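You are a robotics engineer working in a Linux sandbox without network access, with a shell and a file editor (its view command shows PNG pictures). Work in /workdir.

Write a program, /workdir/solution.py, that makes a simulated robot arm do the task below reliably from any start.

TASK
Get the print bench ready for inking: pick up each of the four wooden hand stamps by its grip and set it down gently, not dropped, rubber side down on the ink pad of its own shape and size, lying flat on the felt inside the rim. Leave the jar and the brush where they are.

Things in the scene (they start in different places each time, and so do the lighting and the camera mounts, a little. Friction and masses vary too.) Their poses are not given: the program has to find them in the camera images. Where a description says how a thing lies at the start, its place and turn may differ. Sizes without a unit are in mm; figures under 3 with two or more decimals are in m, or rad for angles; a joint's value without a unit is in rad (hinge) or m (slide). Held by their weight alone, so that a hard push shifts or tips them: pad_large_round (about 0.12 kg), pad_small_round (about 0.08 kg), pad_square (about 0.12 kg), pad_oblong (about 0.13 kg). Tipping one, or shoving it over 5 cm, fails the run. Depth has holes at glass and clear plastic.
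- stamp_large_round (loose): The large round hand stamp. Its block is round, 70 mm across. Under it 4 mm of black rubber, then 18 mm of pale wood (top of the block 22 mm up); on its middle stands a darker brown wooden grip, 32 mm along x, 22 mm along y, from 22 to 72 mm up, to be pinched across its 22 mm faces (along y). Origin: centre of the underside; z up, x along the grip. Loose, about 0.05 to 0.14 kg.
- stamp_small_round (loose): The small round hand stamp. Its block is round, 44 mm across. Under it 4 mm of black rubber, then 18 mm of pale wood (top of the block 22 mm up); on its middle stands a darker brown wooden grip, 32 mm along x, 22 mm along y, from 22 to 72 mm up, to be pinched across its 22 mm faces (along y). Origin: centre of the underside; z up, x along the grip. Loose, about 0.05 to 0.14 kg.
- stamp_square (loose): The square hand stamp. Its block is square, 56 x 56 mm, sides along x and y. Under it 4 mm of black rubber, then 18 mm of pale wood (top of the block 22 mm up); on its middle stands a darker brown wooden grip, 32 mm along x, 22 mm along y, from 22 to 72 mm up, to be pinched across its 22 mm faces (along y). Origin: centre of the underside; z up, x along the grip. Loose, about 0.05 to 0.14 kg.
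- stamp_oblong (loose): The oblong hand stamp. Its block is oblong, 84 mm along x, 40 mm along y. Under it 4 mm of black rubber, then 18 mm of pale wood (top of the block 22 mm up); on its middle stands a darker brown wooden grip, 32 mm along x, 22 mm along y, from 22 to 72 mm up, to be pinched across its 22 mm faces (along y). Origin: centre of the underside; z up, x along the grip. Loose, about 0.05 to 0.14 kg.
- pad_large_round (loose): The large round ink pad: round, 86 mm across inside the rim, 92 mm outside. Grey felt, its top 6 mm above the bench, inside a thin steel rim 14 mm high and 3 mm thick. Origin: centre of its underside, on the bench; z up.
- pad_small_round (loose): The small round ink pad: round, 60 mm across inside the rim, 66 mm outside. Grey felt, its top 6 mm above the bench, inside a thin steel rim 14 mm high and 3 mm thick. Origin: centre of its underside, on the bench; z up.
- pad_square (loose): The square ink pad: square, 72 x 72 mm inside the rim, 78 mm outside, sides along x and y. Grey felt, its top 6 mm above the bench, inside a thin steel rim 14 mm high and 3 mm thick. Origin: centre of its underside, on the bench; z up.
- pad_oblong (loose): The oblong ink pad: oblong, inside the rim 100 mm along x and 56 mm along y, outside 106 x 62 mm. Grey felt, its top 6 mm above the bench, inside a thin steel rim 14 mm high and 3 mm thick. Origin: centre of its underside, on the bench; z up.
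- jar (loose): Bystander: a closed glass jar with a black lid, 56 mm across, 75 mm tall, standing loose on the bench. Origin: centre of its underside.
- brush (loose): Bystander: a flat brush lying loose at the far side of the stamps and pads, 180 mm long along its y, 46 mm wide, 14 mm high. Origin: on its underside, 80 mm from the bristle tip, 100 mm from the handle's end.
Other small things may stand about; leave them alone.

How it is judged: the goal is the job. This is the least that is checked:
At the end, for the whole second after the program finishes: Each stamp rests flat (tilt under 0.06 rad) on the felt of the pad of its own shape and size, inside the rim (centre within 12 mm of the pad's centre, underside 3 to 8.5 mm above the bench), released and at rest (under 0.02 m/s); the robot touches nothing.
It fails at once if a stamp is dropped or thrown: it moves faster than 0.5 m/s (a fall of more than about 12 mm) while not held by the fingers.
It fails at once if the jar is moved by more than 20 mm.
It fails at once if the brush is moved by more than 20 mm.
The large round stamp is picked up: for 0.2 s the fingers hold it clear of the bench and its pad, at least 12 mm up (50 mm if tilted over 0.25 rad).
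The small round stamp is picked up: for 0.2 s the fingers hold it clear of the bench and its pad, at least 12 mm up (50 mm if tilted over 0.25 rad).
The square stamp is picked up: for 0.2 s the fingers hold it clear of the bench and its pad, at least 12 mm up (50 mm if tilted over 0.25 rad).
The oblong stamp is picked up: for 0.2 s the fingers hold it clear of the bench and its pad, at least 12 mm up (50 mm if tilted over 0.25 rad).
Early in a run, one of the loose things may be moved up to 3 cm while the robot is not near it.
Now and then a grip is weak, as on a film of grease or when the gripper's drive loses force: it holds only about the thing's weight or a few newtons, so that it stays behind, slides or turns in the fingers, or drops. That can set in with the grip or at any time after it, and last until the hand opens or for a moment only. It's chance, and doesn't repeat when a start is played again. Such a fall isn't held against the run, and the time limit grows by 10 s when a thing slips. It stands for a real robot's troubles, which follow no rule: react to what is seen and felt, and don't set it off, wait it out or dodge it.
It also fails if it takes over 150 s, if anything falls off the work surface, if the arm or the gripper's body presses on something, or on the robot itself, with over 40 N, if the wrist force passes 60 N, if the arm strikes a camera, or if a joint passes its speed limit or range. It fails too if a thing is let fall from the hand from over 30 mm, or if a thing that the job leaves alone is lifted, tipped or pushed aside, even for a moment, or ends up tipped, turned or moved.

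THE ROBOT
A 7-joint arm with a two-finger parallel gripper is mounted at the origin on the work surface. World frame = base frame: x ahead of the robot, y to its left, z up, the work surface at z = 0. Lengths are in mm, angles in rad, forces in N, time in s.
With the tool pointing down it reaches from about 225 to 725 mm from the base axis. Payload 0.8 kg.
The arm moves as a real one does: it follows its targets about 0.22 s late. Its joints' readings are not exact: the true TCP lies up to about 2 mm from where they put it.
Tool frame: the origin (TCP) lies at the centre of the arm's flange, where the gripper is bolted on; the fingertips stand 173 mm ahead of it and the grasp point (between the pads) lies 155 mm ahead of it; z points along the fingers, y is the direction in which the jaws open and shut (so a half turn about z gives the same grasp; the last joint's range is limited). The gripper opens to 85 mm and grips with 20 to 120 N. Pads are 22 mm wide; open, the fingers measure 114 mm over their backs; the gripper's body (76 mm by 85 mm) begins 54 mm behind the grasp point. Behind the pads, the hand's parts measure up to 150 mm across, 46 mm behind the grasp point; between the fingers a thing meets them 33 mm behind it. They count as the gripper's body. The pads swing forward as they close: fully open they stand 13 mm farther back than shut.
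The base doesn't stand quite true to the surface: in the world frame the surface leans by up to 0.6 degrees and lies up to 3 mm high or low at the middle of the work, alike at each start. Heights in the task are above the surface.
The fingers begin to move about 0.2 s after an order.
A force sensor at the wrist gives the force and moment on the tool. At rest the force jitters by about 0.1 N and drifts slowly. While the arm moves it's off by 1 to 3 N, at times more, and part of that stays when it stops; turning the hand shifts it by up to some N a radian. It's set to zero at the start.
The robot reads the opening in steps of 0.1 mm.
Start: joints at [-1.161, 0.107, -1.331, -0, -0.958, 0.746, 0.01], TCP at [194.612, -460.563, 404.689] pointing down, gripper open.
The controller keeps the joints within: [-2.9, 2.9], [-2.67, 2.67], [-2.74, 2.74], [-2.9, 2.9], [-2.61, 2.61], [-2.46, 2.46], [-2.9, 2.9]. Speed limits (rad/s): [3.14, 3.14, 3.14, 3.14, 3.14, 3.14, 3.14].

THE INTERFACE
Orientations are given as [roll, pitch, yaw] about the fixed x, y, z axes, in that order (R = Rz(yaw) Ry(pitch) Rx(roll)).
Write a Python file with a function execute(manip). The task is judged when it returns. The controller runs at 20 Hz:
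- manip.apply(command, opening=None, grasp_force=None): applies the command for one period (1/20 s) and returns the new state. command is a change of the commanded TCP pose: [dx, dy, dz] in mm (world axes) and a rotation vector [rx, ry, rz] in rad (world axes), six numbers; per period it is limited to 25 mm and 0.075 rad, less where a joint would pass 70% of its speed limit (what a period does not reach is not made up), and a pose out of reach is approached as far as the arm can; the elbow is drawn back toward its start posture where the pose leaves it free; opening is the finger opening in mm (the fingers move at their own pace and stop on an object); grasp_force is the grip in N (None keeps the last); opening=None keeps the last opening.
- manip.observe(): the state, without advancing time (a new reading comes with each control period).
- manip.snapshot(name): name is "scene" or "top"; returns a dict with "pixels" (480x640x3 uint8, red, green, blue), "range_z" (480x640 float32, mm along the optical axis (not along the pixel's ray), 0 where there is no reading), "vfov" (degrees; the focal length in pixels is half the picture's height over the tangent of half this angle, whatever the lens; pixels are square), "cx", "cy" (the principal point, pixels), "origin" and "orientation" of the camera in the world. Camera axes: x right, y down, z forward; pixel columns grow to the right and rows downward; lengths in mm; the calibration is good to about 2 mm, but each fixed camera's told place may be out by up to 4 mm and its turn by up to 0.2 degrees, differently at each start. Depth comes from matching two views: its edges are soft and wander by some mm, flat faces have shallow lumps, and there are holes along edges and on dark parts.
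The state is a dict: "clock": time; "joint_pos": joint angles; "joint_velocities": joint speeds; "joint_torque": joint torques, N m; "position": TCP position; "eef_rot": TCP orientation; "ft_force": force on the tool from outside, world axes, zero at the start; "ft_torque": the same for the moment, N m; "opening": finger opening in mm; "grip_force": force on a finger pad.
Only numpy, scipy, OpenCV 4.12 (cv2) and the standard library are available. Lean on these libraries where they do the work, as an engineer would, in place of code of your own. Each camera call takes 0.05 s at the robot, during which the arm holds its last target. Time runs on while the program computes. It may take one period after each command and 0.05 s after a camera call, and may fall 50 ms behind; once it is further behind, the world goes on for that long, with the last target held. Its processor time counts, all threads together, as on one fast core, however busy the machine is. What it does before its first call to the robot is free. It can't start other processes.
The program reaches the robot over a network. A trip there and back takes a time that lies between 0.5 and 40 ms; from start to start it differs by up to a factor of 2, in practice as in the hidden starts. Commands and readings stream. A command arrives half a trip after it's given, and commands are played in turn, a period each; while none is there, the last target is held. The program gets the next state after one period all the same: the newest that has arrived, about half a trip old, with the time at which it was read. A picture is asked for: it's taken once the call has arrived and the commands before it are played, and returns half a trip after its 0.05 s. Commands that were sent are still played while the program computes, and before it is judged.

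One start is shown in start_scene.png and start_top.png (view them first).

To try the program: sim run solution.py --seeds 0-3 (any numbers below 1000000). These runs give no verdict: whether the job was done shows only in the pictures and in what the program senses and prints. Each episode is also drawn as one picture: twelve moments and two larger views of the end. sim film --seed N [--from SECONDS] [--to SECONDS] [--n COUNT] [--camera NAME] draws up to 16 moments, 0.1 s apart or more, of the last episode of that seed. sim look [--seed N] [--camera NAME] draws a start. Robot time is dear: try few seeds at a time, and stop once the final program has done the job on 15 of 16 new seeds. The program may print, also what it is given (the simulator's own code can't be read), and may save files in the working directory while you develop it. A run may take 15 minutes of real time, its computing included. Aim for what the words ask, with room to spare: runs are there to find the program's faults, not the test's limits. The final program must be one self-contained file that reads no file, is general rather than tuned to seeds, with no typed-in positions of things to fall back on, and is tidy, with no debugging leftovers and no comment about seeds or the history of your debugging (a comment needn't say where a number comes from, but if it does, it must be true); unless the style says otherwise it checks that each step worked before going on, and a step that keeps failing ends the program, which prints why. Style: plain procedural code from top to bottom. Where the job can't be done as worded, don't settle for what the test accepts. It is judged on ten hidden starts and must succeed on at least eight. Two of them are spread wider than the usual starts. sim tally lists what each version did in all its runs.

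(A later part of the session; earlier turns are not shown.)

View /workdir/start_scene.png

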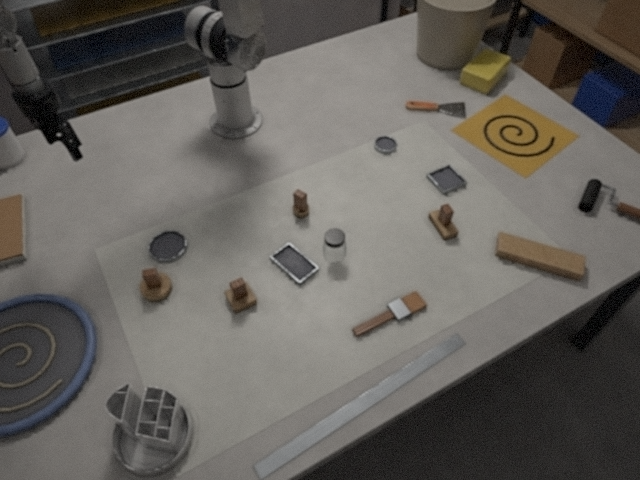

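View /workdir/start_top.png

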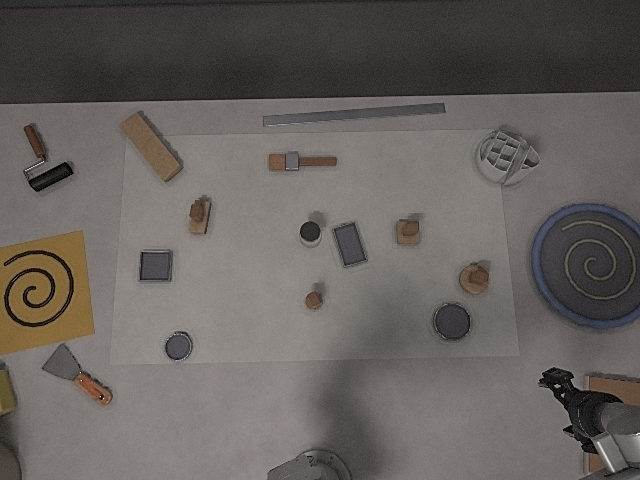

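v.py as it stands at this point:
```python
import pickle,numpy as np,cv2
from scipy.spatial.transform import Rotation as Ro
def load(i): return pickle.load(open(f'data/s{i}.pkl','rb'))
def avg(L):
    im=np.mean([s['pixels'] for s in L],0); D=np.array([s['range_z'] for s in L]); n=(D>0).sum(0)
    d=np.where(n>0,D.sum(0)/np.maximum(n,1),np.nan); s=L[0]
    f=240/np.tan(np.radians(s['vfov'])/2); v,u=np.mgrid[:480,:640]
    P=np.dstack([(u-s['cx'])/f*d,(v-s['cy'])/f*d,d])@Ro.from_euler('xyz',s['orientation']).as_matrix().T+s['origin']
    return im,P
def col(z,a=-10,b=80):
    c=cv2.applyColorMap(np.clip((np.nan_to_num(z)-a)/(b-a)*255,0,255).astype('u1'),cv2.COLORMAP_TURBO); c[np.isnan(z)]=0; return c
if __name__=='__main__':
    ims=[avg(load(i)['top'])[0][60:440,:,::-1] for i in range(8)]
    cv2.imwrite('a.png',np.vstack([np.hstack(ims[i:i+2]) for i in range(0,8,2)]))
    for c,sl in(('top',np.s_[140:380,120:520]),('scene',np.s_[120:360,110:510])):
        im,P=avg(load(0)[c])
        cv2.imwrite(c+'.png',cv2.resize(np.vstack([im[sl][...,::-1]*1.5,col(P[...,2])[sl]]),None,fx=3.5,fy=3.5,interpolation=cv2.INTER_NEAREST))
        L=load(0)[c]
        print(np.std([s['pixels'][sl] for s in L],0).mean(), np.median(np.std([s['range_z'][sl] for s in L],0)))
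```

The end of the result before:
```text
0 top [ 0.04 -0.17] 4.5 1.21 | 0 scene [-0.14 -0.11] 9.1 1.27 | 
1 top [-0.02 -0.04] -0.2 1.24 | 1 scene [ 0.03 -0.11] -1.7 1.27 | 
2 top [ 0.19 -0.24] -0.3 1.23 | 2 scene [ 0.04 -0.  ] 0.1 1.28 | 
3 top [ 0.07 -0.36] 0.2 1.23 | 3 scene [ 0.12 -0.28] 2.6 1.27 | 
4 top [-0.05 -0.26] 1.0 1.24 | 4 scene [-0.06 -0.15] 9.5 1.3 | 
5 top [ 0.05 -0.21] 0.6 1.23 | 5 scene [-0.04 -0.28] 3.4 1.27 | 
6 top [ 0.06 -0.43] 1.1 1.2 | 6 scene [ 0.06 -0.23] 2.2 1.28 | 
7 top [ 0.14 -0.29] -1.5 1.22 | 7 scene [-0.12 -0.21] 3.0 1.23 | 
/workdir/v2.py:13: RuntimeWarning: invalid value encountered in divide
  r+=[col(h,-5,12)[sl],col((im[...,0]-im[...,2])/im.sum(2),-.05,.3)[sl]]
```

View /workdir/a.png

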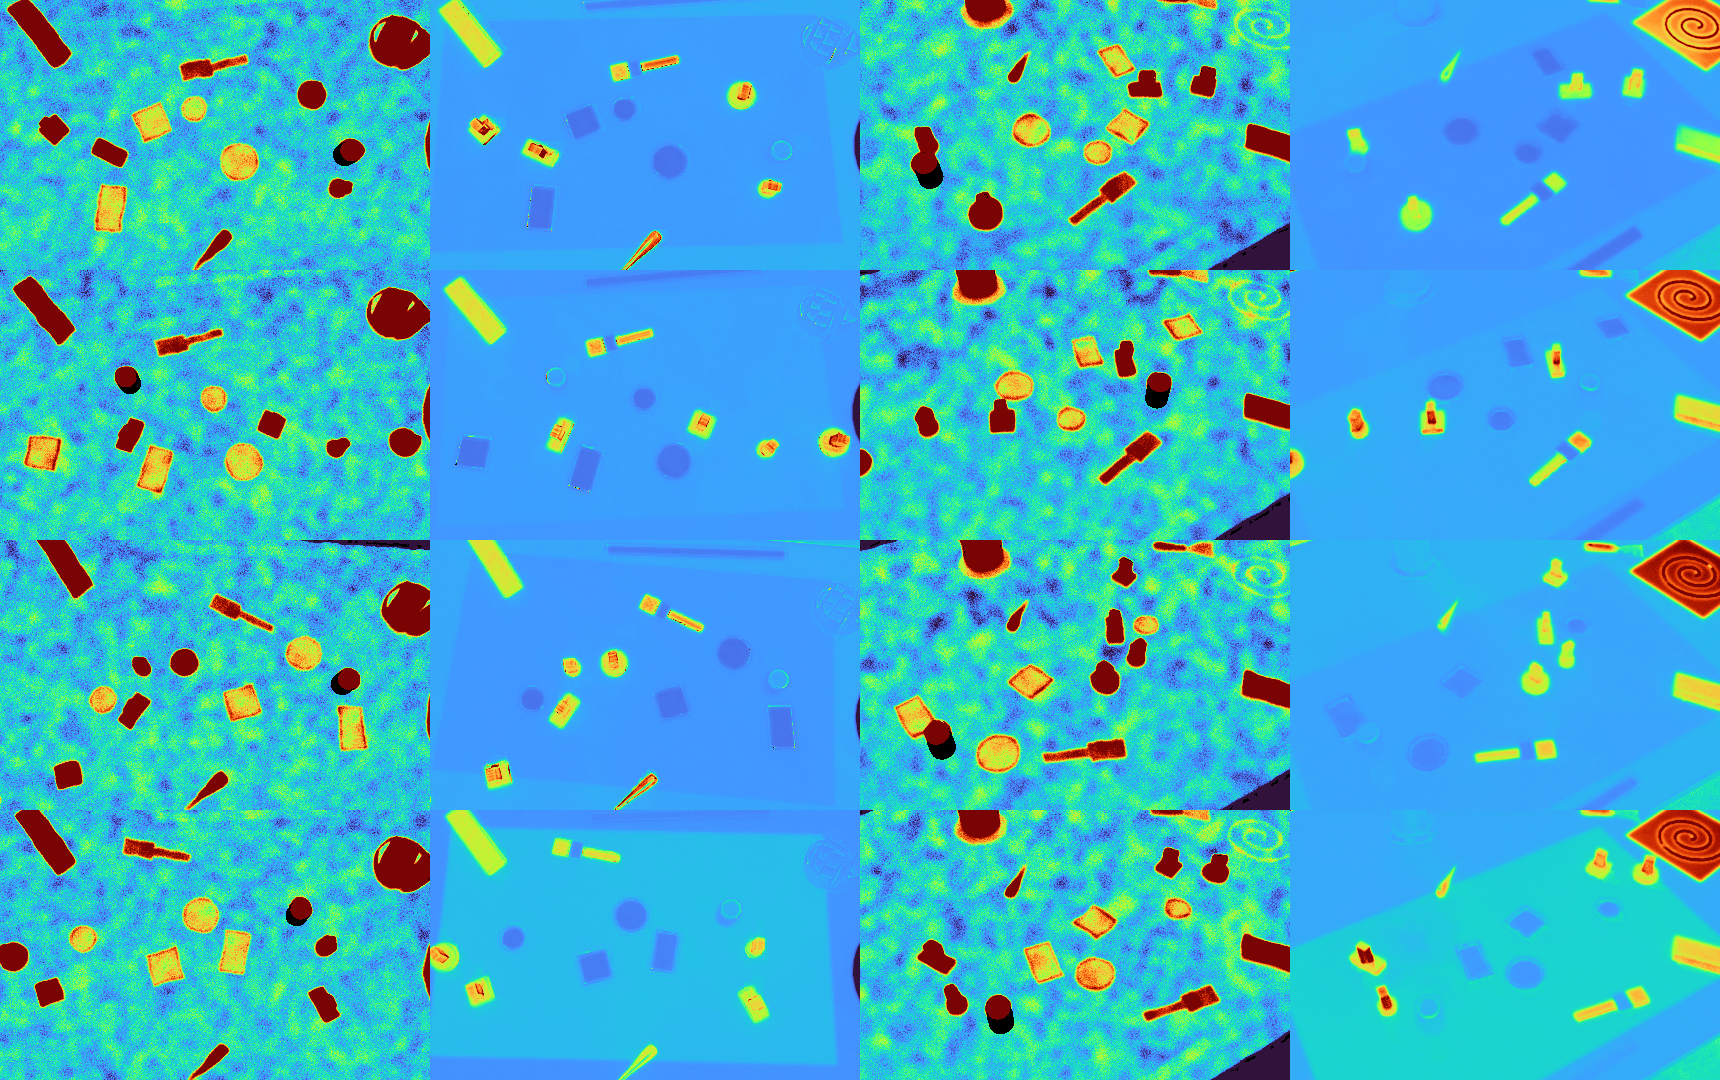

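```bash
cd /workdir; cat > per.py <<'E'
"""Set four hand stamps on their ink pads.

Lengths are in mm, angles in rad, forces in N. Poses of things are (origin, rotation
matrix) in bench coordinates: the world's x and y, and the height above the bench.
"""
import cv2
import numpy as np
from scipy import ndimage
from scipy.spatial.transform import Rotation

# Half sizes of each stamp's block: (radius,) or (half length, half width).
BLOCKS = {"large round": (35.0,), "square": (28.0, 28.0),
          "oblong": (42.0, 20.0), "small round": (22.0,)}
GRIP = (16.0, 11.0)
RUBBER_TOP, BLOCK_TOP, GRIP_TOP = 4.0, 22.0, 72.0
PAD_PLAY, RIM_WIDTH, FELT_TOP, RIM_TOP = 8.0, 3.0, 6.0, 14.0
REACH = (200.0, 760.0)
UP = np.array([0.0, 0.0, 1.0])

# Blur of each camera in pixels: depth, brightness, hue.
BLUR = {"top": (1.2, 0.5, 0.7), "scene": (1.2, 0.8, 1.2)}


def rotation(vector):
    return Rotation.from_rotvec(vector).as_matrix()


def yaw_of(rot):
    return np.arctan2(rot[1, 0], rot[0, 0])


def wrap(angle, period=2 * np.pi):
    return (angle + period / 2) % period - period / 2


def grow(mask, pixels):
    disc = cv2.getStructuringElement(cv2.MORPH_ELLIPSE, (2 * pixels + 1,) * 2)
    return cv2.dilate(mask.astype(np.uint8), disc) > 0


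def shrink(mask, pixels):
    return ~grow(~mask, pixels)


# ---------------------------------------------------------------- pictures

def average_shots(shots):
    """Mean colour and mean depth of several shots; depth is NaN where none has a reading."""
    colour = sum(shot["pixels"].astype(np.float32) for shot in shots) / len(shots)
    count = sum((shot["range_z"] > 0).astype(np.float32) for shot in shots)
    depth = sum(shot["range_z"] for shot in shots) / np.where(count > 0, count, np.nan)
    return colour, depth


def level_camera(name, shots):
    """Fit the bench's plane and express the camera's rays in bench coordinates."""
    shot = shots[0]
    depth = average_shots(shots)[1]
    focal = depth.shape[0] / 2 / np.tan(np.radians(shot["vfov"]) / 2)
    lens = np.array([[focal, 0, shot["cx"]], [0, focal, shot["cy"]], [0, 0, 1]])
    to_ray = Rotation.from_euler("xyz", shot["orientation"]).as_matrix() @ np.linalg.inv(lens)
    rows, cols = np.indices(depth.shape)
    pixels = np.dstack([cols, rows, np.ones(depth.shape)])
    origin = np.array(shot["origin"], float)
    x, y, z = (origin + (pixels[::3, ::3] @ to_ray.T) * depth[::3, ::3, None]).reshape(-1, 3).T
    near = (x > REACH[0]) & (np.hypot(x, y) < REACH[1]) & (abs(z) < 30)
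    terms, z = np.c_[x, y, np.ones_like(x)][near], z[near]
    plane = np.array([0, 0, np.median(z)])
    for band in (8, 4, 3, 3):
        flat = abs(z - terms @ plane) < band
        plane = np.linalg.lstsq(terms[flat], z[flat], rcond=None)[0]
    to_ray[2] -= plane[:2] @ to_ray[:2]
    origin[2] -= plane @ [origin[0], origin[1], 1]
    return {"name": name, "origin": origin, "plane": plane, "to_pixel": np.linalg.inv(to_ray),
            "rays": (pixels @ to_ray.T).astype(np.float32)}


def make_view(camera, shots):
    """Per-pixel height, brightness and wood hue, and the pixels that other things hide."""
    colour, depth = average_shots(shots)
    points = camera["origin"].astype(np.float32) + camera["rays"] * depth[..., None]
    height = points[..., 2]
    radius = np.hypot(points[..., 0], points[..., 1])
    in_reach = (radius > REACH[0]) & (radius < REACH[1]) & (points[..., 0] > 0)
    bench = in_reach & (points[..., 0] > REACH[0]) & (abs(height) < 2)
    colour /= np.median(colour[bench][::10], axis=0)
    light = (colour[..., 0] + colour[..., 1] + colour[..., 2]) / 3
    hue = (colour[..., 0] - colour[..., 2]) / (3 * light + 0.15)
    wood = hue > 0.06
    tall = ~(height < RIM_TOP + 4)
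    foreign = grow(shrink(tall & ~grow(wood, 1), 1), 3)
    return dict(camera, points=points, height=height, light=light, hue=hue, wood=wood,
                in_reach=in_reach, hides_stamp=foreign,
                hides_pad=grow(shrink(tall | wood, 1), 3))


def project(view, points):
    pixel = (points - view["origin"]) @ view["to_pixel"].T
    return pixel[..., :2] / pixel[..., 2:]


# ---------------------------------------------------------------- shape models

def cast_prism(eye, rays, half, bottom, top):
    """Where rays enter (inf: they miss) and leave an upright box or cylinder."""
    def slab(axis, low, high):
        a, b = (low - eye[axis]) / rays[axis], (high - eye[axis]) / rays[axis]
        return np.minimum(a, b), np.maximum(a, b)

    if len(half) == 1:
        square = rays[0] ** 2 + rays[1] ** 2
        middle = -(eye[0] * rays[0] + eye[1] * rays[1]) / square
        room = (half[0] ** 2 - (eye[0] * rays[1] - eye[1] * rays[0]) ** 2 / square) / square
        chord = np.sign(room) * np.sqrt(abs(room))
        spans = [(middle - chord, middle + chord)]
    else:
        spans = [slab(axis, -half[axis], half[axis]) for axis in (0, 1)]
    enter, leave = slab(2, bottom, top)
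    for low, high in spans:
        enter, leave = np.maximum(enter, low), np.minimum(leave, high)
    return np.where(enter < leave, enter, np.inf), leave


def wall_shades(mask, x, y, half):
    """A wall's mask, alone and times its normal: a basis for any shading of it."""
    if len(half) == 1:
        return [mask, mask * x / half[0], mask * y / half[0]]
    faces_x = abs(x) - half[0] > abs(y) - half[1]
    return [mask, (mask & faces_x) * np.sign(x), (mask & ~faces_x) * np.sign(y)]


def draw_stamp(kind, eye, rays, ground):
    """Depth and face layers of a stamp; the first layer is its silhouette."""
    block = cast_prism(eye, rays, BLOCKS[kind], 0.0, BLOCK_TOP)[0]
    grip = cast_prism(eye, rays, GRIP, BLOCK_TOP, GRIP_TOP)[0]
    on_block, on_grip = block < grip, grip < block
    depth = np.where(on_block | on_grip, np.minimum(block, grip), ground)
    x, y, z = (eye[axis] + rays[axis] * depth for axis in range(3))
    side = on_block & (z > RUBBER_TOP) & (z < BLOCK_TOP - 0.05)
    return depth, ([on_block | on_grip, on_grip, on_block & (z <= RUBBER_TOP)]
                   + wall_shades(side, x, y, BLOCKS[kind])
                   + wall_shades(on_grip & (z < GRIP_TOP - 0.05), x, y, GRIP))


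def draw_pad(kind, eye, rays, ground):
    """Depth and face layers of a pad; the first layer is its silhouette."""
    inner = [half + PAD_PLAY for half in BLOCKS[kind]]
    outer = [half + RIM_WIDTH for half in inner]
    shell = cast_prism(eye, rays, outer, 0.0, RIM_TOP)[0]
    mouth, floor = cast_prism(eye, rays, inner, FELT_TOP, RIM_TOP + 0.05)
    hit, inside = np.isfinite(shell), mouth < shell
    depth = np.where(inside, floor, np.where(hit, shell, ground))
    x, y, z = (eye[axis] + rays[axis] * depth for axis in range(3))
    return depth, ([hit, inside] + wall_shades(inside & (z > FELT_TOP + 0.05), x, y, inner)
                   + wall_shades(hit & ~inside & (z < RIM_TOP - 0.05), x, y, outer))


def cut_patch(view, centre, radius, hidden, fine=2):
    """The part of a view around a point, with fine x fine rays to a pixel."""
    col, row = project(view, centre)
    size = np.linalg.norm(project(view, centre + radius * np.eye(3)) - [col, row], axis=1).max()
    box = tuple(slice(int(np.clip(middle - size, 0, limit - 8)),
                      int(np.clip(middle + size + 2, 8, limit)))
                for middle, limit in zip((row, col), view["height"].shape))
    rays = cv2.resize(view["rays"][box], None, fx=fine, fy=fine)
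    return {"origin": view["origin"], "blur": BLUR[view["name"]], "usable": ~view[hidden][box],
            "rays": np.ascontiguousarray(rays.transpose(2, 0, 1)),
            **{key: view[key][box] for key in ("height", "light", "hue", "wood")}}


def render(draw, kind, pose, patch):
    """The height map and the face layers that a thing in this pose would show in a patch."""
    origin, rot = pose
    eye_height = float(patch["origin"][2])
    rays = np.einsum("ji,jrc->irc", rot.astype(np.float32), patch["rays"]) + np.float32(1e-12)
    depth, layers = draw(kind, ((patch["origin"] - origin) @ rot).tolist(), rays,
                         -eye_height / patch["rays"][2])
    size = patch["height"].shape[::-1]
    height, *layers = [cv2.resize(image.astype(np.float32), size, interpolation=cv2.INTER_AREA)
                       for image in [eye_height + depth * patch["rays"][2]] + layers]
    return cv2.GaussianBlur(height, (0, 0), patch["blur"][0]), layers


W = [1, 1, 1]
def residuals(draw, kind, pose, patch):
    """Scaled differences between a patch and the model, whose faces may have any colour."""
    height, layers = render(draw, kind, pose, patch)
    usable = patch["usable"]
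    slope = np.hypot(*np.gradient(height))
    parts = [W[0]*np.nan_to_num((patch["height"] - height) / (3 + slope))[usable]]
    stack = cv2.merge(layers + [np.ones_like(height)])
    for key, blur, noise in zip(("light", "hue"), patch["blur"][1:], (0.1/W[1], 0.025/W[2])):
        basis = cv2.GaussianBlur(stack, (0, 0), blur)[usable].astype(float)
        seen = patch[key][usable]
        shades = np.linalg.solve(basis.T @ basis + 0.05 * np.eye(basis.shape[1]), basis.T @ seen)
        parts.append((seen - basis @ shades) / noise)
    return np.concatenate(parts)


def refine(draw, kind, pose, patches, free, rounds=10):
    """Robust Gauss-Newton fit of the free ones among x, y, z, roll, pitch and yaw."""
    def moved(change):
        return pose[0] + change[:3], rotation(change[3:]) @ pose[1]

    def errors(trial):
        return np.concatenate([residuals(draw, kind, trial, patch) for patch in patches])

    steps = np.diag([1, 1, 1, 0.03, 0.03, 0.05])[free]
    for _ in range(rounds):
        error = errors(pose)
        slopes = np.array([errors(moved(step)) - errors(moved(-step)) for step in steps]) / 2
        weighted = slopes / (1 + (error / 2) ** 2)
        change = -np.linalg.solve(weighted @ slopes.T + np.eye(len(free)), weighted @ error)
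        pose = moved(np.clip(1.3 * change, -4, 4) @ steps)
        if abs(change).max() < 0.1:
            break
    return pose


def mismatch(kind, pose, patch):
    """Pixels that contradict a stamp in this pose, and pixels that it would cover."""
    height, layers = render(draw_stamp, kind, pose, patch)
    wrong = (abs(layers[0] - layers[2] - patch["wood"])
             + np.minimum(np.nan_to_num((height - patch["height"]) / 15) ** 2, 1)) / 2
    return wrong * patch["usable"], (layers[0] > 0.5) & patch["usable"]


def stamp_patches(views, pose, radius=62, fine=2):
    middle = pose[0] + 30 * pose[1][:, 2]
    return [cut_patch(view, middle, radius, "hides_stamp", fine) for view in views]


def stamp_doubt(kind, pose, patches):
    """Contradicting pixels on and around a stamp, as a share of its area."""
    pairs = [mismatch(kind, pose, patch) for patch in patches]
    return ((sum(wrong[grow(covered, 4)].sum() for wrong, covered in pairs) + 10)
            / (sum(covered.sum() for _, covered in pairs) + 10))


def blobs(view, mask, least, most):
    labels = ndimage.label(mask & view["in_reach"])[0]
    found = [view["points"][box][labels[box] == index + 1]
             for index, box in enumerate(ndimage.find_objects(labels))]
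    return [points for points in found if least <= len(points) <= most]


def standing_stamps(top):
    """Rough poses, by kind, of the stamps whose grips point up."""
    found = {}
    for points in blobs(top, top["wood"] & (top["height"] > 58) & (top["height"] < 100), 40, 400):
        level = np.percentile(points[:, 2], 75)
        origin = np.r_[points[points[:, 2] > level - 6, :2].mean(axis=0), max(level - GRIP_TOP, 0)]
        patches = stamp_patches([top], (origin, np.eye(3)), fine=1)
        trials = [(kind, (origin, rotation(yaw * UP)))
                  for kind in BLOCKS for yaw in np.arange(12) * np.pi / 12]
        kind, pose = min(trials, key=lambda trial: mismatch(*trial, patches[0])[0].sum())
        found.setdefault(kind, []).append((stamp_doubt(kind, pose, patches), pose))
    return {kind: min(rivals, key=lambda rival: rival[0])[1] for kind, rivals in found.items()}


def search_pad(view, kind, low, high):
    """Best match of a pad's outline, centred between two corners, to what is low and dark."""
    cell, margin = 2.5, 28
    x, y = np.meshgrid(*(np.arange(a - margin * cell, b + (margin + 1) * cell, cell)
                         for a, b in zip(low, high)))
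    raised = np.clip((np.nan_to_num(view["height"], nan=3.5) - 3.5) / 2.5, -1, 1)
    dark = np.clip((0.78 - view["light"]) / 0.12, -1, 1)
    evidence = np.where(view["hides_pad"], -0.2, 0.65 * raised + 0.35 * dark).astype(np.float32)
    pixels = project(view, np.dstack([x, y, np.full_like(x, FELT_TOP)])).astype(np.float32)
    evidence = cv2.remap(evidence, pixels, None, cv2.INTER_LINEAR, borderValue=-1)
    half = np.array(BLOCKS[kind]) + PAD_PLAY + RIM_WIDTH
    grid = np.dstack(np.meshgrid(*[np.arange(-margin, margin + 1) * cell] * 2))
    best = (-np.inf, None)
    for yaw in np.arange(0, symmetry(kind), np.pi / 18) if len(half) == 2 else [0.0]:
        rot = rotation(yaw * UP)
        outside = ((abs(grid @ rot[:2, :2]) - half).max(axis=2) if len(half) == 2
                   else np.linalg.norm(grid, axis=2) - half[0])
        zones = outside < -10, (outside >= -10) & (outside < -1), (outside > 2) & (outside < 9)
        template = sum(share * zone / zone.sum() for share, zone in zip((0.2, 0.35, -0.45), zones))
        scores = cv2.matchTemplate(evidence, template.astype(np.float32), cv2.TM_CCORR)
        _, score, _, spot = cv2.minMaxLoc(scores)
        if score > best[0]:
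            best = (score, (np.r_[low + cell * np.array(spot), 0], rot))
    return best


def symmetry(kind):
    """The least turn that maps a cornered stamp's outline onto itself."""
    return np.pi / 2 if BLOCKS[kind][0] == BLOCKS[kind][-1] else np.pi


def fit_pad(views, kind, pose):
    radius = np.linalg.norm(np.array(BLOCKS[kind]) + PAD_PLAY + RIM_WIDTH) + 8
    patches = [cut_patch(view, pose[0] + FELT_TOP * UP, radius, "hides_pad") for view in views]
    return refine(draw_pad, kind, pose, patches, [0, 1, 5] if len(BLOCKS[kind]) == 2 else [0, 1])
E
cat > t1.py <<'E'
import os; os.environ['OPENBLAS_NUM_THREADS']='1'
import pickle,time,per
from per import *
np.set_printoptions(precision=1,suppress=True,linewidth=200)
def f(p): return np.r_[p[0][:2],np.degrees(yaw_of(p[1]))]
for i in range(8):
    d=pickle.load(open(f'data/s{i}.pkl','rb')); t=time.process_time()
    C=[level_camera(c,d[c]) for c in('top','scene')];t0=time.process_time(); V=[make_view(c,d[c['name']]) for c in C]; t1=time.process_time()
    S=standing_stamps(V[0]); print(i,'plane',[round(c['plane']@[450,0,1],1) for c in C],'t',t0-t,t1-t0,time.process_time()-t1)
    for k,p in S.items():
        t=time.process_time()
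        r=[refine(draw_stamp,k,p,stamp_patches([v],p),[0,1,2,5]) for v in V]; t=time.process_time()-t
        per.W[:]=[1,1e-3,1e-3]; q=refine(draw_stamp,k,p,stamp_patches(V[:1],p),[0,1,2,5]); per.W[:]=[1,1,1]
        print('  S %-12s'%k,f(r[0]),'scene-top',f(r[1])-f(r[0]),'z',np.array([r[0][0][2],r[1][0][2]]),'depthonly',f(q)-f(r[0]),'doubt %.2f %.2f t %.2f'%(*[stamp_doubt(k,x,stamp_patches([v],x)) for x,v in zip(r,V)],t))
    for k in BLOCKS:
        t=time.process_time(); s,p=search_pad(V[0],k,np.array([50,-740]),np.array([740,740]));t1=time.process_time()
        r=[fit_pad([v],k,p) for v in V]
        print('  P %-12s'%k,f(r[0]),'scene-top',f(r[1])-f(r[0]),'coarse',f(p)-f(r[0]),'%.2f t %.2f %.2f'%(s,t1-t,time.process_time()-t1))
E
python3 t1.py
```

```text
0 plane [np.float64(4.5), np.float64(9.1)] t 0.04170849800000004 0.023040021999999993 0.03982492900000001
  S large round  [ 655.5 -276.6  166.8] scene-top [-4.8 -0.5 -5.6] z [-1.1  0.1] depthonly [-0.   0.4  2.8] doubt 0.09 0.12 t 0.05
  S square       [580.4 374.5  46.5] scene-top [-4.6 -1.1 -2.4] z [-1.3 -2.7] depthonly [-0.8 -0.4 -1.3] doubt 0.09 0.15 t 0.04
  S oblong       [518.2 232.9  63.6] scene-top [-5.9 -2.4 -0.9] z [-0.4 -2. ] depthonly [ 0.   1.4 -1.5] doubt 0.09 0.12 t 0.06
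  S small round  [ 417.4 -324.1   75.5] scene-top [-5.5 -0.5  6.3] z [-2.9 -2.4] depthonly [-0.7  0.7  0.6] doubt 0.14 0.19 t 0.07
  P large round  [489.9 -88.8   0. ] scene-top [-4.9  0.5  0. ] coarse [0.1 1.3 0. ] 0.75 t 0.02 0.02
  P square       [594.7 127.6  21.9] scene-top [-4.2 -0.7  0.3] coarse [ 0.3  2.4 -1.9] 0.74 t 0.02 0.04
  P oblong       [384.7 227.  174.5] scene-top [-6.3  0.  -0.7] coarse [-2.2  3.  -4.5] 0.68 t 0.04 0.06
  P small round  [626.8  22.1   0. ] scene-top [-4.7 -0.8  0. ] coarse [0.7 0.4 0. ] 0.73 t 0.01 0.02
1 plane [np.float64(-0.2), np.float64(-1.7)] t 0.031123746000000008 0.030960995999999907 0.050844400999999984
  S square       [ 501.4 -157.1  153.6] scene-top [ 1.7 -4.3 -0.1] z [-1.  -1.1] depthonly [-0.   0.8 -0.7] doubt 0.11 0.08 t 0.09
  S oblong       [488.6 201.9 155.1] scene-top [ 3.2 -7.1  0.4] z [-0.9  0.1] depthonly [-1.5  0.  -2.7] doubt 0.11 0.13 t 0.06
  S large round  [ 441.5 -484.3   74.5] scene-top [ 3.  -6.9 12.1] z [-1.4 -2.3] depthonly [ 0.1 -0.5  2.8] doubt 0.07 0.12 t 0.07
  S small round  [ 432.7 -312.7  127.8] scene-top [ 1.1 -6.6 20.2] z [-0.6 -3.2] depthonly [1.1 0.5 0.4] doubt 0.15 0.13 t 0.08
  P large round  [410.  -80.1   0. ] scene-top [ 5.7 -7.3  0. ] coarse [0.  0.1 0. ] 0.77 t 0.01 0.03
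  P square       [455.9 422.   80.3] scene-top [ 0.4 -5.4  0.3] coarse [-0.9  3.  -0.3] 0.67 t 0.02 0.04
  P oblong       [402.1 138.8 162.2] scene-top [ 1.6 -4.7 -0.4] coarse [ 0.4  1.2 -2.2] 0.76 t 0.04 0.04
  P small round  [574.8 -12.7   0. ] scene-top [ 4.  -5.2  0. ] coarse [0.2 0.2 0. ] 0.81 t 0.01 0.02
2 plane [np.float64(-0.3), np.float64(0.1)] t 0.01671603799999999 0.021259923000000125 0.04922624199999981
  S oblong       [505.  355.6  16.3] scene-top [-5.   1.4  2.5] z [-2.4 -1.4] depthonly [-0.2  0.8  1.2] doubt 0.08 0.11 t 0.05
  S square       [ 430.5 -280.5   12.2] scene-top [-6.8  3.4 -3.6] z [-0.5 -1.9] depthonly [ 1.3  1.1 -0.4] doubt 0.12 0.08 t 0.07
  S large round  [432.2  27.5  34.7] scene-top [-6.1  3.6  4. ] z [-1.1 -1.6] depthonly [ 0.5  1.1 -9.2] doubt 0.10 0.09 t 0.09
  S small round  [312.5 300.1  17. ] scene-top [-5.4  3.3 30.2] z [-2.3 -3. ] depthonly [ 0.6  0.5 -1.6] doubt 0.16 0.15 t 0.09
  P large round  [ 394.5 -385.7    0. ] scene-top [-5.4  3.3  0. ] coarse [ 0.5 -1.8  0. ] 0.62 t 0.01 0.04
  P square       [577.3 129.2   7.9] scene-top [-4.5  4.1  2.8] coarse [2.7 3.3 2.1] 0.69 t 0.02 0.06
  P oblong       [ 553.2 -310.7   18.2] scene-top [-5.1  1.9  0. ] coarse [1.8 0.7 1.8] 0.57 t 0.04 0.06
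  P small round  [573.2 -15.2   0. ] scene-top [-5.   3.4  0. ] coarse [1.8 0.2 0. ] 0.77 t 0.01 0.02
3 plane [np.float64(0.2), np.float64(2.6)] t 0.02065997399999997 0.021835253000000332 0.04849072300000001
  S square       [ 693.6 -104.6  113.9] scene-top [0.8 1.  1.2] z [-1.2 -2.9] depthonly [ 1.   0.3 -0.3] doubt 0.09 0.10 t 0.07
  S small round  [586.5  12.3  50.9] scene-top [1.4 0.8 3.6] z [-1.8 -3.1] depthonly [ 0.9  0.7 -0.2] doubt 0.15 0.13 t 0.06
  S large round  [452.  312.3  85.3] scene-top [  0.1  -1.9 -27.4] z [-1.  -1.4] depthonly [ 1.   1.  -2.5] doubt 0.10 0.10 t 0.07
  S oblong       [ 426.3 -174.   168.7] scene-top [ 3.7 -0.1  0.8] z [ 0.5 -0.1] depthonly [0.9 0.9 0.4] doubt 0.11 0.10 t 0.05
  P large round  [ 566.6 -349.5    0. ] scene-top [3.3 2.3 0. ] coarse [ 0.9 -0.5  0. ] 0.66 t 0.01 0.02
  P square       [434.6  64.5  11.4] scene-top [3.8 2.8 1.4] coarse [ 2.9  3.  -1.4] 0.68 t 0.02 0.05
  P oblong       [550.6 -71.3 160.5] scene-top [3.1 1.3 0.8] coarse [ 1.9  1.3 -0.5] 0.71 t 0.04 0.04
  P small round  [383.3 177.1   0. ] scene-top [ 2.9 -1.1  0. ] coarse [1.7 0.4 0. ] 0.74 t 0.01 0.02
4 plane [np.float64(1.0), np.float64(9.5)] t 0.016941766999999608 0.02215044300000013 0.03984619899999986
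  S large round  [585.9  72.4  14.4] scene-top [ 3.5 -1.4 -0.6] z [-0.8 -2.5] depthonly [ 0.2 -0.3  2. ] doubt 0.06 0.11 t 0.05
  S small round  [564.4 178.3 100.3] scene-top [ 2.4 -1.7 15.5] z [-3.3 -3.3] depthonly [-0.1 -0.  -8.5] doubt 0.18 0.17 t 0.08
  S oblong       [452.2 184.9 151.7] scene-top [ 2.6 -2.7  2.3] z [-1.2 -1.3] depthonly [-0.5  1.1 -0.7] doubt 0.08 0.13 t 0.05
  S square       [281.4 327.4  21. ] scene-top [ 0.9 -2.4  2.7] z [-0.3 -3.8] depthonly [-0.2 -0.7 -1.3] doubt 0.09 0.18 t 0.07
  P large round  [ 640.2 -235.5    0. ] scene-top [5.9 1.  0. ] coarse [-0.2 -2.   0. ] 0.71 t 0.01 0.03
  P square       [499.  -82.3  20.6] scene-top [ 2.  -1.6  0.6] coarse [-1.5 -2.7 -0.6] 0.73 t 0.02 0.06
  P oblong       [ 457.5 -363.5    6.1] scene-top [ 5.  -0.7  0.5] coarse [-0.  -1.5  3.9] 0.70 t 0.03 0.05
  P small round  [474.2 270.2   0. ] scene-top [ 3.3 -1.8  0. ] coarse [ 0.8 -0.2  0. ] 0.81 t 0.01 0.02
5 plane [np.float64(0.6), np.float64(3.4)] t 0.024023681000000074 0.02095941400000001 0.04796373300000001
  S oblong       [599.3  49.  165. ] scene-top [ 0.  -3.2 -1.3] z [-2.  -0.6] depthonly [ 0.   1.8 -0.3] doubt 0.15 0.14 t 0.06
  S square       [ 471.2 -194.    42.7] scene-top [ 2.5 -1.6  0.7] z [-0.3 -1.9] depthonly [ 0.3  1.2 -0.4] doubt 0.11 0.11 t 0.05
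  S small round  [488.8 416.   13. ] scene-top [ 0.7 -3.4 22.3] z [-0.9 -2.3] depthonly [ 0.3  0.8 -0.4] doubt 0.17 0.19 t 0.09
  S large round  [323.6 347.1  67.7] scene-top [ -1.4  -5.3 -12. ] z [-0.9 -2.4] depthonly [-0.3  1.  -9.5] doubt 0.15 0.13 t 0.07
  P large round  [600.5 -95.8   0. ] scene-top [ 3.3 -3.2  0. ] coarse [2.  0.8 0. ] 0.76 t 0.01 0.03
  P square       [ 616.  -250.4   18.5] scene-top [ 3.2 -4.2  0.1] coarse [-1.   0.4  1.5] 0.68 t 0.02 0.05
  P oblong       [482.2 109.  157.3] scene-top [ 0.7 -4.  -1.3] coarse [0.3 1.  2.7] 0.69 t 0.04 0.04
  P small round  [ 328.6 -275.1    0. ] scene-top [ 2.6 -4.4  0. ] coarse [1.4 0.1 0. ] 0.71 t 0.01 0.02
6 plane [np.float64(1.1), np.float64(2.3)] t 0.022630752999999615 0.02473446100000043 0.03975761899999952
  S small round  [ 562.3 -306.1   -3.7] scene-top [ 3.2  0.1 -0.3] z [-1.7 -1.3] depthonly [0.7 0.6 5.5] doubt 0.16 0.16 t 0.09
  S large round  [521.1 475.8  41.6] scene-top [ 3.2 -0.2 -0.1] z [-1.2 -1.9] depthonly [0.3 0.4 2.9] doubt 0.07 0.13 t 0.06
  S square       [435.6 377.8  22.6] scene-top [ 4.2 -0.3  4.1] z [-0.5 -2.4] depthonly [-0.6 -0.5 -0.7] doubt 0.09 0.12 t 0.06
  S oblong       [ 421.7 -299.5   29.7] scene-top [ 3.3  0.2 -2.8] z [-1.2 -1.7] depthonly [-0.6  0.1 -1. ] doubt 0.09 0.08 t 0.08
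  P large round  [640.6   7.8   0. ] scene-top [4.5 0.9 0. ] coarse [1.9 2.2 0. ] 0.64 t 0.01 0.03
  P square       [508.6  94.5  16.3] scene-top [1.3 1.  1. ] coarse [-1.1  0.5  3.7] 0.68 t 0.02 0.04
  P oblong       [545.9 -78.9 171.7] scene-top [ 6.6 -1.6 -0.4] coarse [ 1.6 -1.1 -1.7] 0.59 t 0.04 0.05
  P small round  [573.2 306.3   0. ] scene-top [ 4.8 -0.1  0. ] coarse [-0.7  1.2  0. ] 0.68 t 0.01 0.02
7 plane [np.float64(-1.6), np.float64(3.0)] t 0.01996661499999952 0.02237728299999997 0.03929062999999999
  S small round  [641.7 235.9  77.6] scene-top [ 1.4  0.8 -2. ] z [-1.3 -3.1] depthonly [ 1.   1.2 -3.3] doubt 0.17 0.19 t 0.06
  S large round  [563.7 -54.7  17.9] scene-top [0.6 1.9 1.9] z [-0.2 -1.6] depthonly [ 1.2  0.6 -1.6] doubt 0.07 0.07 t 0.04
  S oblong       [377.  203.2  98.4] scene-top [ 1.   1.6 -0.8] z [-1.1 -0.2] depthonly [0.9 0.4 1.4] doubt 0.10 0.09 t 0.07
  S square       [ 362.3 -360.9   16.9] scene-top [-0.7  3.5 -1.2] z [-1.1 -0.4] depthonly [ 0.9 -0.6 -0.8] doubt 0.08 0.08 t 0.04
  P large round  [ 611.2 -168.3    0. ] scene-top [-0.6  1.3  0. ] coarse [1.3 0.8 0. ] 0.72 t 0.01 0.02
  P square       [329.9 321.4  19.1] scene-top [ 1.4  2.9 -0.4] coarse [0.1 1.1 0.9] 0.66 t 0.02 0.02
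  P oblong       [474.9 290.2 168.5] scene-top [2.9 1.9 0.1] coarse [ 2.6 -0.2  1.5] 0.74 t 0.04 0.05
  P small round  [ 582.4 -404.4    0. ] scene-top [-1.5  2.3  0. ] coarse [ 2.6 -0.6  0. ] 0.75 t 0.01 0.02
```

```bash
cd /workdir; cat > t2.py <<'E'
import pickle,time,per
from per import *
from v import col
rows=[]
for i,k in((2,'small round'),(3,'large round'),(1,'small round'),(5,'large round'),(4,'square'),(5,'small round')):
    d=pickle.load(open(f'data/s{i}.pkl','rb'))
    V=[make_view(level_camera(c,d[c]),d[c]) for c in('top','scene')]
    p=standing_stamps(V[0])[k]; r=[]
    p=refine(draw_stamp,k,p,stamp_patches(V[:1],p),[0,1,2,5])
    for v in V:
        P=stamp_patches([v],p); q=refine(draw_stamp,k,p,P,[0,1,2]); P=P[0]
        h,L=render(draw_stamp,k,q,P)
        g=lambda a:cv2.cvtColor(np.clip(a*255,0,255).astype('u1'),8)
        r+=[cv2.resize(x,(200,200),interpolation=0) for x in(g(P['light']*.9),g(.9-.2*L[0]-.2*L[1]-.2*L[6]-.2*L[3]),col(P['height']),col(P['height']-h,-20,20))]
    rows.append(np.hstack(r))
cv2.imwrite('a.png',np.vstack(rows))
E
python3 t2.py
```

View /workdir/a.png

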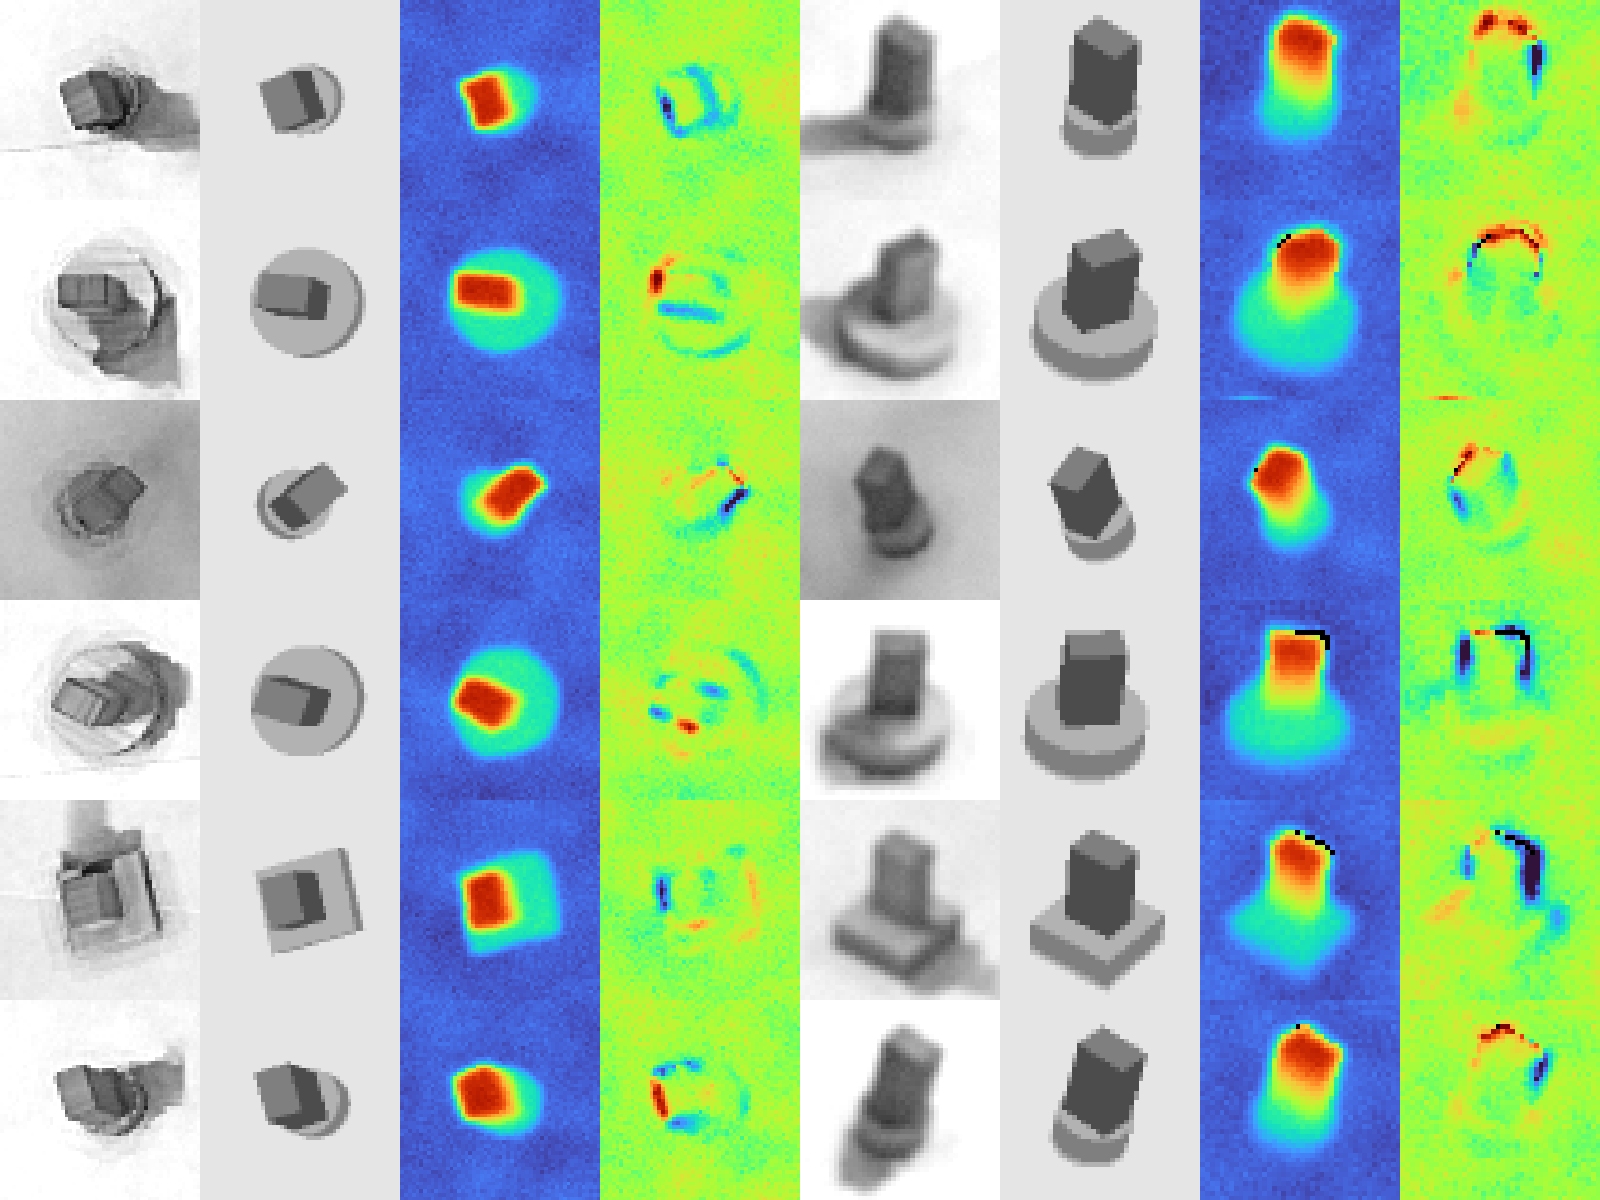

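```bash
cd /workdir; cat > t3.py <<'E'
import os; os.environ['OPENBLAS_NUM_THREADS']='1'
import pickle,time,per
from per import *
np.set_printoptions(precision=2,suppress=True,linewidth=200)
D=[]
for i in range(8):
    d=pickle.load(open(f'data/s{i}.pkl','rb'))
    V=[make_view(level_camera(c,d[c]),d[c]) for c in('top','scene')]
    D.append((V,standing_stamps(V[0]),{k:search_pad(V[0],k,np.array([50,-740]),np.array([740,740]))[1] for k in BLOCKS}))
def ev(a):
    per.GRIP,per.W[:],per.BLUR['scene']=a
    Y=[];E=[];F=[];Z=[];Y2=[]
    for V,S,P in D:
        e=[];f=[]
        for k,p in S.items():
            r=[refine(draw_stamp,k,p,stamp_patches([v],p),[0,1,2,5]) for v in V]
            (Y if 'round' in k else Y2).append(np.degrees(wrap(yaw_of(r[1][1])-yaw_of(r[0][1])))); e.append((r[1][0]-r[0][0])[:2]); Z.append([x[0][2] for x in r])
        for k,p in P.items():
            r=[fit_pad([v],k,p) for v in V]; f.append((r[1][0]-r[0][0])[:2])
        m=np.mean(e+f,0); E+=list(e-m);F+=list(f-m)
    return f"{a} yaw {np.std(Y):.1f} {np.abs(Y).max():.1f} {np.std(Y2):.1f} stamp {np.mean(E,0)} {np.std(E,0)} pad {np.std(F,0)} z {np.mean(Z,0)} {np.std(Z,0)}"
from multiprocessing import Pool
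cv2.setNumThreads(0)
for s in Pool(4).map(ev,[(g,w,b) for g in((16,11),(15,10),(14.5,9.7)) for w in([1,1,1],[.5,1,1],[.5,1.5,.7]) for b in((1.2,.8,1.2),(1.2,1.0,1.6))]): print(s)
E
timeout 300 python3 t3.py
```

```text
((16, 11), [1, 1, 1], (1.2, 0.8, 1.2)) yaw 13.5 30.2 2.1 stamp [-0.49 -0.25] [1.   0.98] pad [1.42 0.98] z [-1.16 -1.86] [0.77 1.04]
((16, 11), [1, 1, 1], (1.2, 1.0, 1.6)) yaw 13.9 27.7 2.1 stamp [-0.49 -0.27] [0.94 1.02] pad [1.42 0.98] z [-1.16 -1.93] [0.77 1.16]
((16, 11), [0.5, 1, 1], (1.2, 0.8, 1.2)) yaw 14.2 30.6 2.2 stamp [-0.49 -0.09] [1.11 1.14] pad [1.57 1.14] z [-1.   -2.32] [1.16 1.28]
((16, 11), [0.5, 1, 1], (1.2, 1.0, 1.6)) yaw 14.7 31.2 2.3 stamp [-0.39 -0.17] [1.16 1.28] pad [1.62 1.11] z [-1.   -2.25] [1.16 1.58]
((16, 11), [0.5, 1.5, 0.7], (1.2, 0.8, 1.2)) yaw 14.5 36.1 2.2 stamp [-0.4  -0.11] [1.15 1.11] pad [1.61 1.19] z [-0.87 -1.9 ] [1.11 1.08]
((16, 11), [0.5, 1.5, 0.7], (1.2, 1.0, 1.6)) yaw 16.3 42.8 2.2 stamp [-0.39 -0.18] [1.11 1.28] pad [1.65 1.17] z [-0.87 -1.95] [1.11 1.31]
((15, 10), [1, 1, 1], (1.2, 0.8, 1.2)) yaw 7.5 22.9 1.5 stamp [-0.35 -0.33] [0.91 0.99] pad [1.42 0.96] z [-0.37 -1.19] [0.74 0.97]
((15, 10), [1, 1, 1], (1.2, 1.0, 1.6)) yaw 7.1 16.1 1.5 stamp [-0.33 -0.35] [1.03 0.98] pad [1.43 0.97] z [-0.37 -1.19] [0.74 1.01]
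((15, 10), [0.5, 1, 1], (1.2, 0.8, 1.2)) yaw 7.8 19.6 1.5 stamp [-0.23 -0.24] [0.9  1.08] pad [1.56 1.1 ] z [ 0.05 -1.34] [1.05 1.09]
((15, 10), [0.5, 1, 1], (1.2, 1.0, 1.6)) yaw 9.6 23.7 1.6 stamp [-0.14 -0.3 ] [1.21 1.12] pad [1.63 1.1 ] z [ 0.05 -1.29] [1.05 1.14]
((15, 10), [0.5, 1.5, 0.7], (1.2, 0.8, 1.2)) yaw 6.5 19.2 1.8 stamp [-0.29 -0.17] [0.94 1.12] pad [1.63 1.17] z [ 0.22 -1.34] [1.   1.04]
((15, 10), [0.5, 1.5, 0.7], (1.2, 1.0, 1.6)) yaw 6.7 20.4 1.8 stamp [-0.2  -0.25] [1.07 1.11] pad [1.65 1.16] z [ 0.22 -1.19] [1.   1.36]
((14.5, 9.7), [1, 1, 1], (1.2, 0.8, 1.2)) yaw 6.8 18.2 1.4 stamp [-0.29 -0.33] [0.91 0.98] pad [1.42 0.97] z [-0.02 -0.89] [0.73 0.92]
((14.5, 9.7), [1, 1, 1], (1.2, 1.0, 1.6)) yaw 5.4 14.0 1.5 stamp [-0.27 -0.38] [0.93 1.04] pad [1.43 0.97] z [-0.02 -0.91] [0.73 0.9 ]
((14.5, 9.7), [0.5, 1, 1], (1.2, 0.8, 1.2)) yaw 7.4 18.7 1.4 stamp [-0.13 -0.3 ] [1.17 1.15] pad [1.57 1.11] z [ 0.36 -0.86] [1.3  1.07]
((14.5, 9.7), [0.5, 1, 1], (1.2, 1.0, 1.6)) yaw 7.5 15.8 1.6 stamp [-0.08 -0.34] [0.99 1.09] pad [1.63 1.11] z [ 0.36 -0.9 ] [1.3  1.05]
((14.5, 9.7), [0.5, 1.5, 0.7], (1.2, 0.8, 1.2)) yaw 5.4 12.4 1.7 stamp [-0.18 -0.29] [1.06 1.07] pad [1.65 1.14] z [ 0.6  -0.76] [1.2  0.95]
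((14.5, 9.7), [0.5, 1.5, 0.7], (1.2, 1.0, 1.6)) yaw 6.1 13.3 1.9 stamp [-0.08 -0.37] [1.15 1.25] pad [1.67 1.13] z [ 0.6  -0.59] [1.2  1.22]
```

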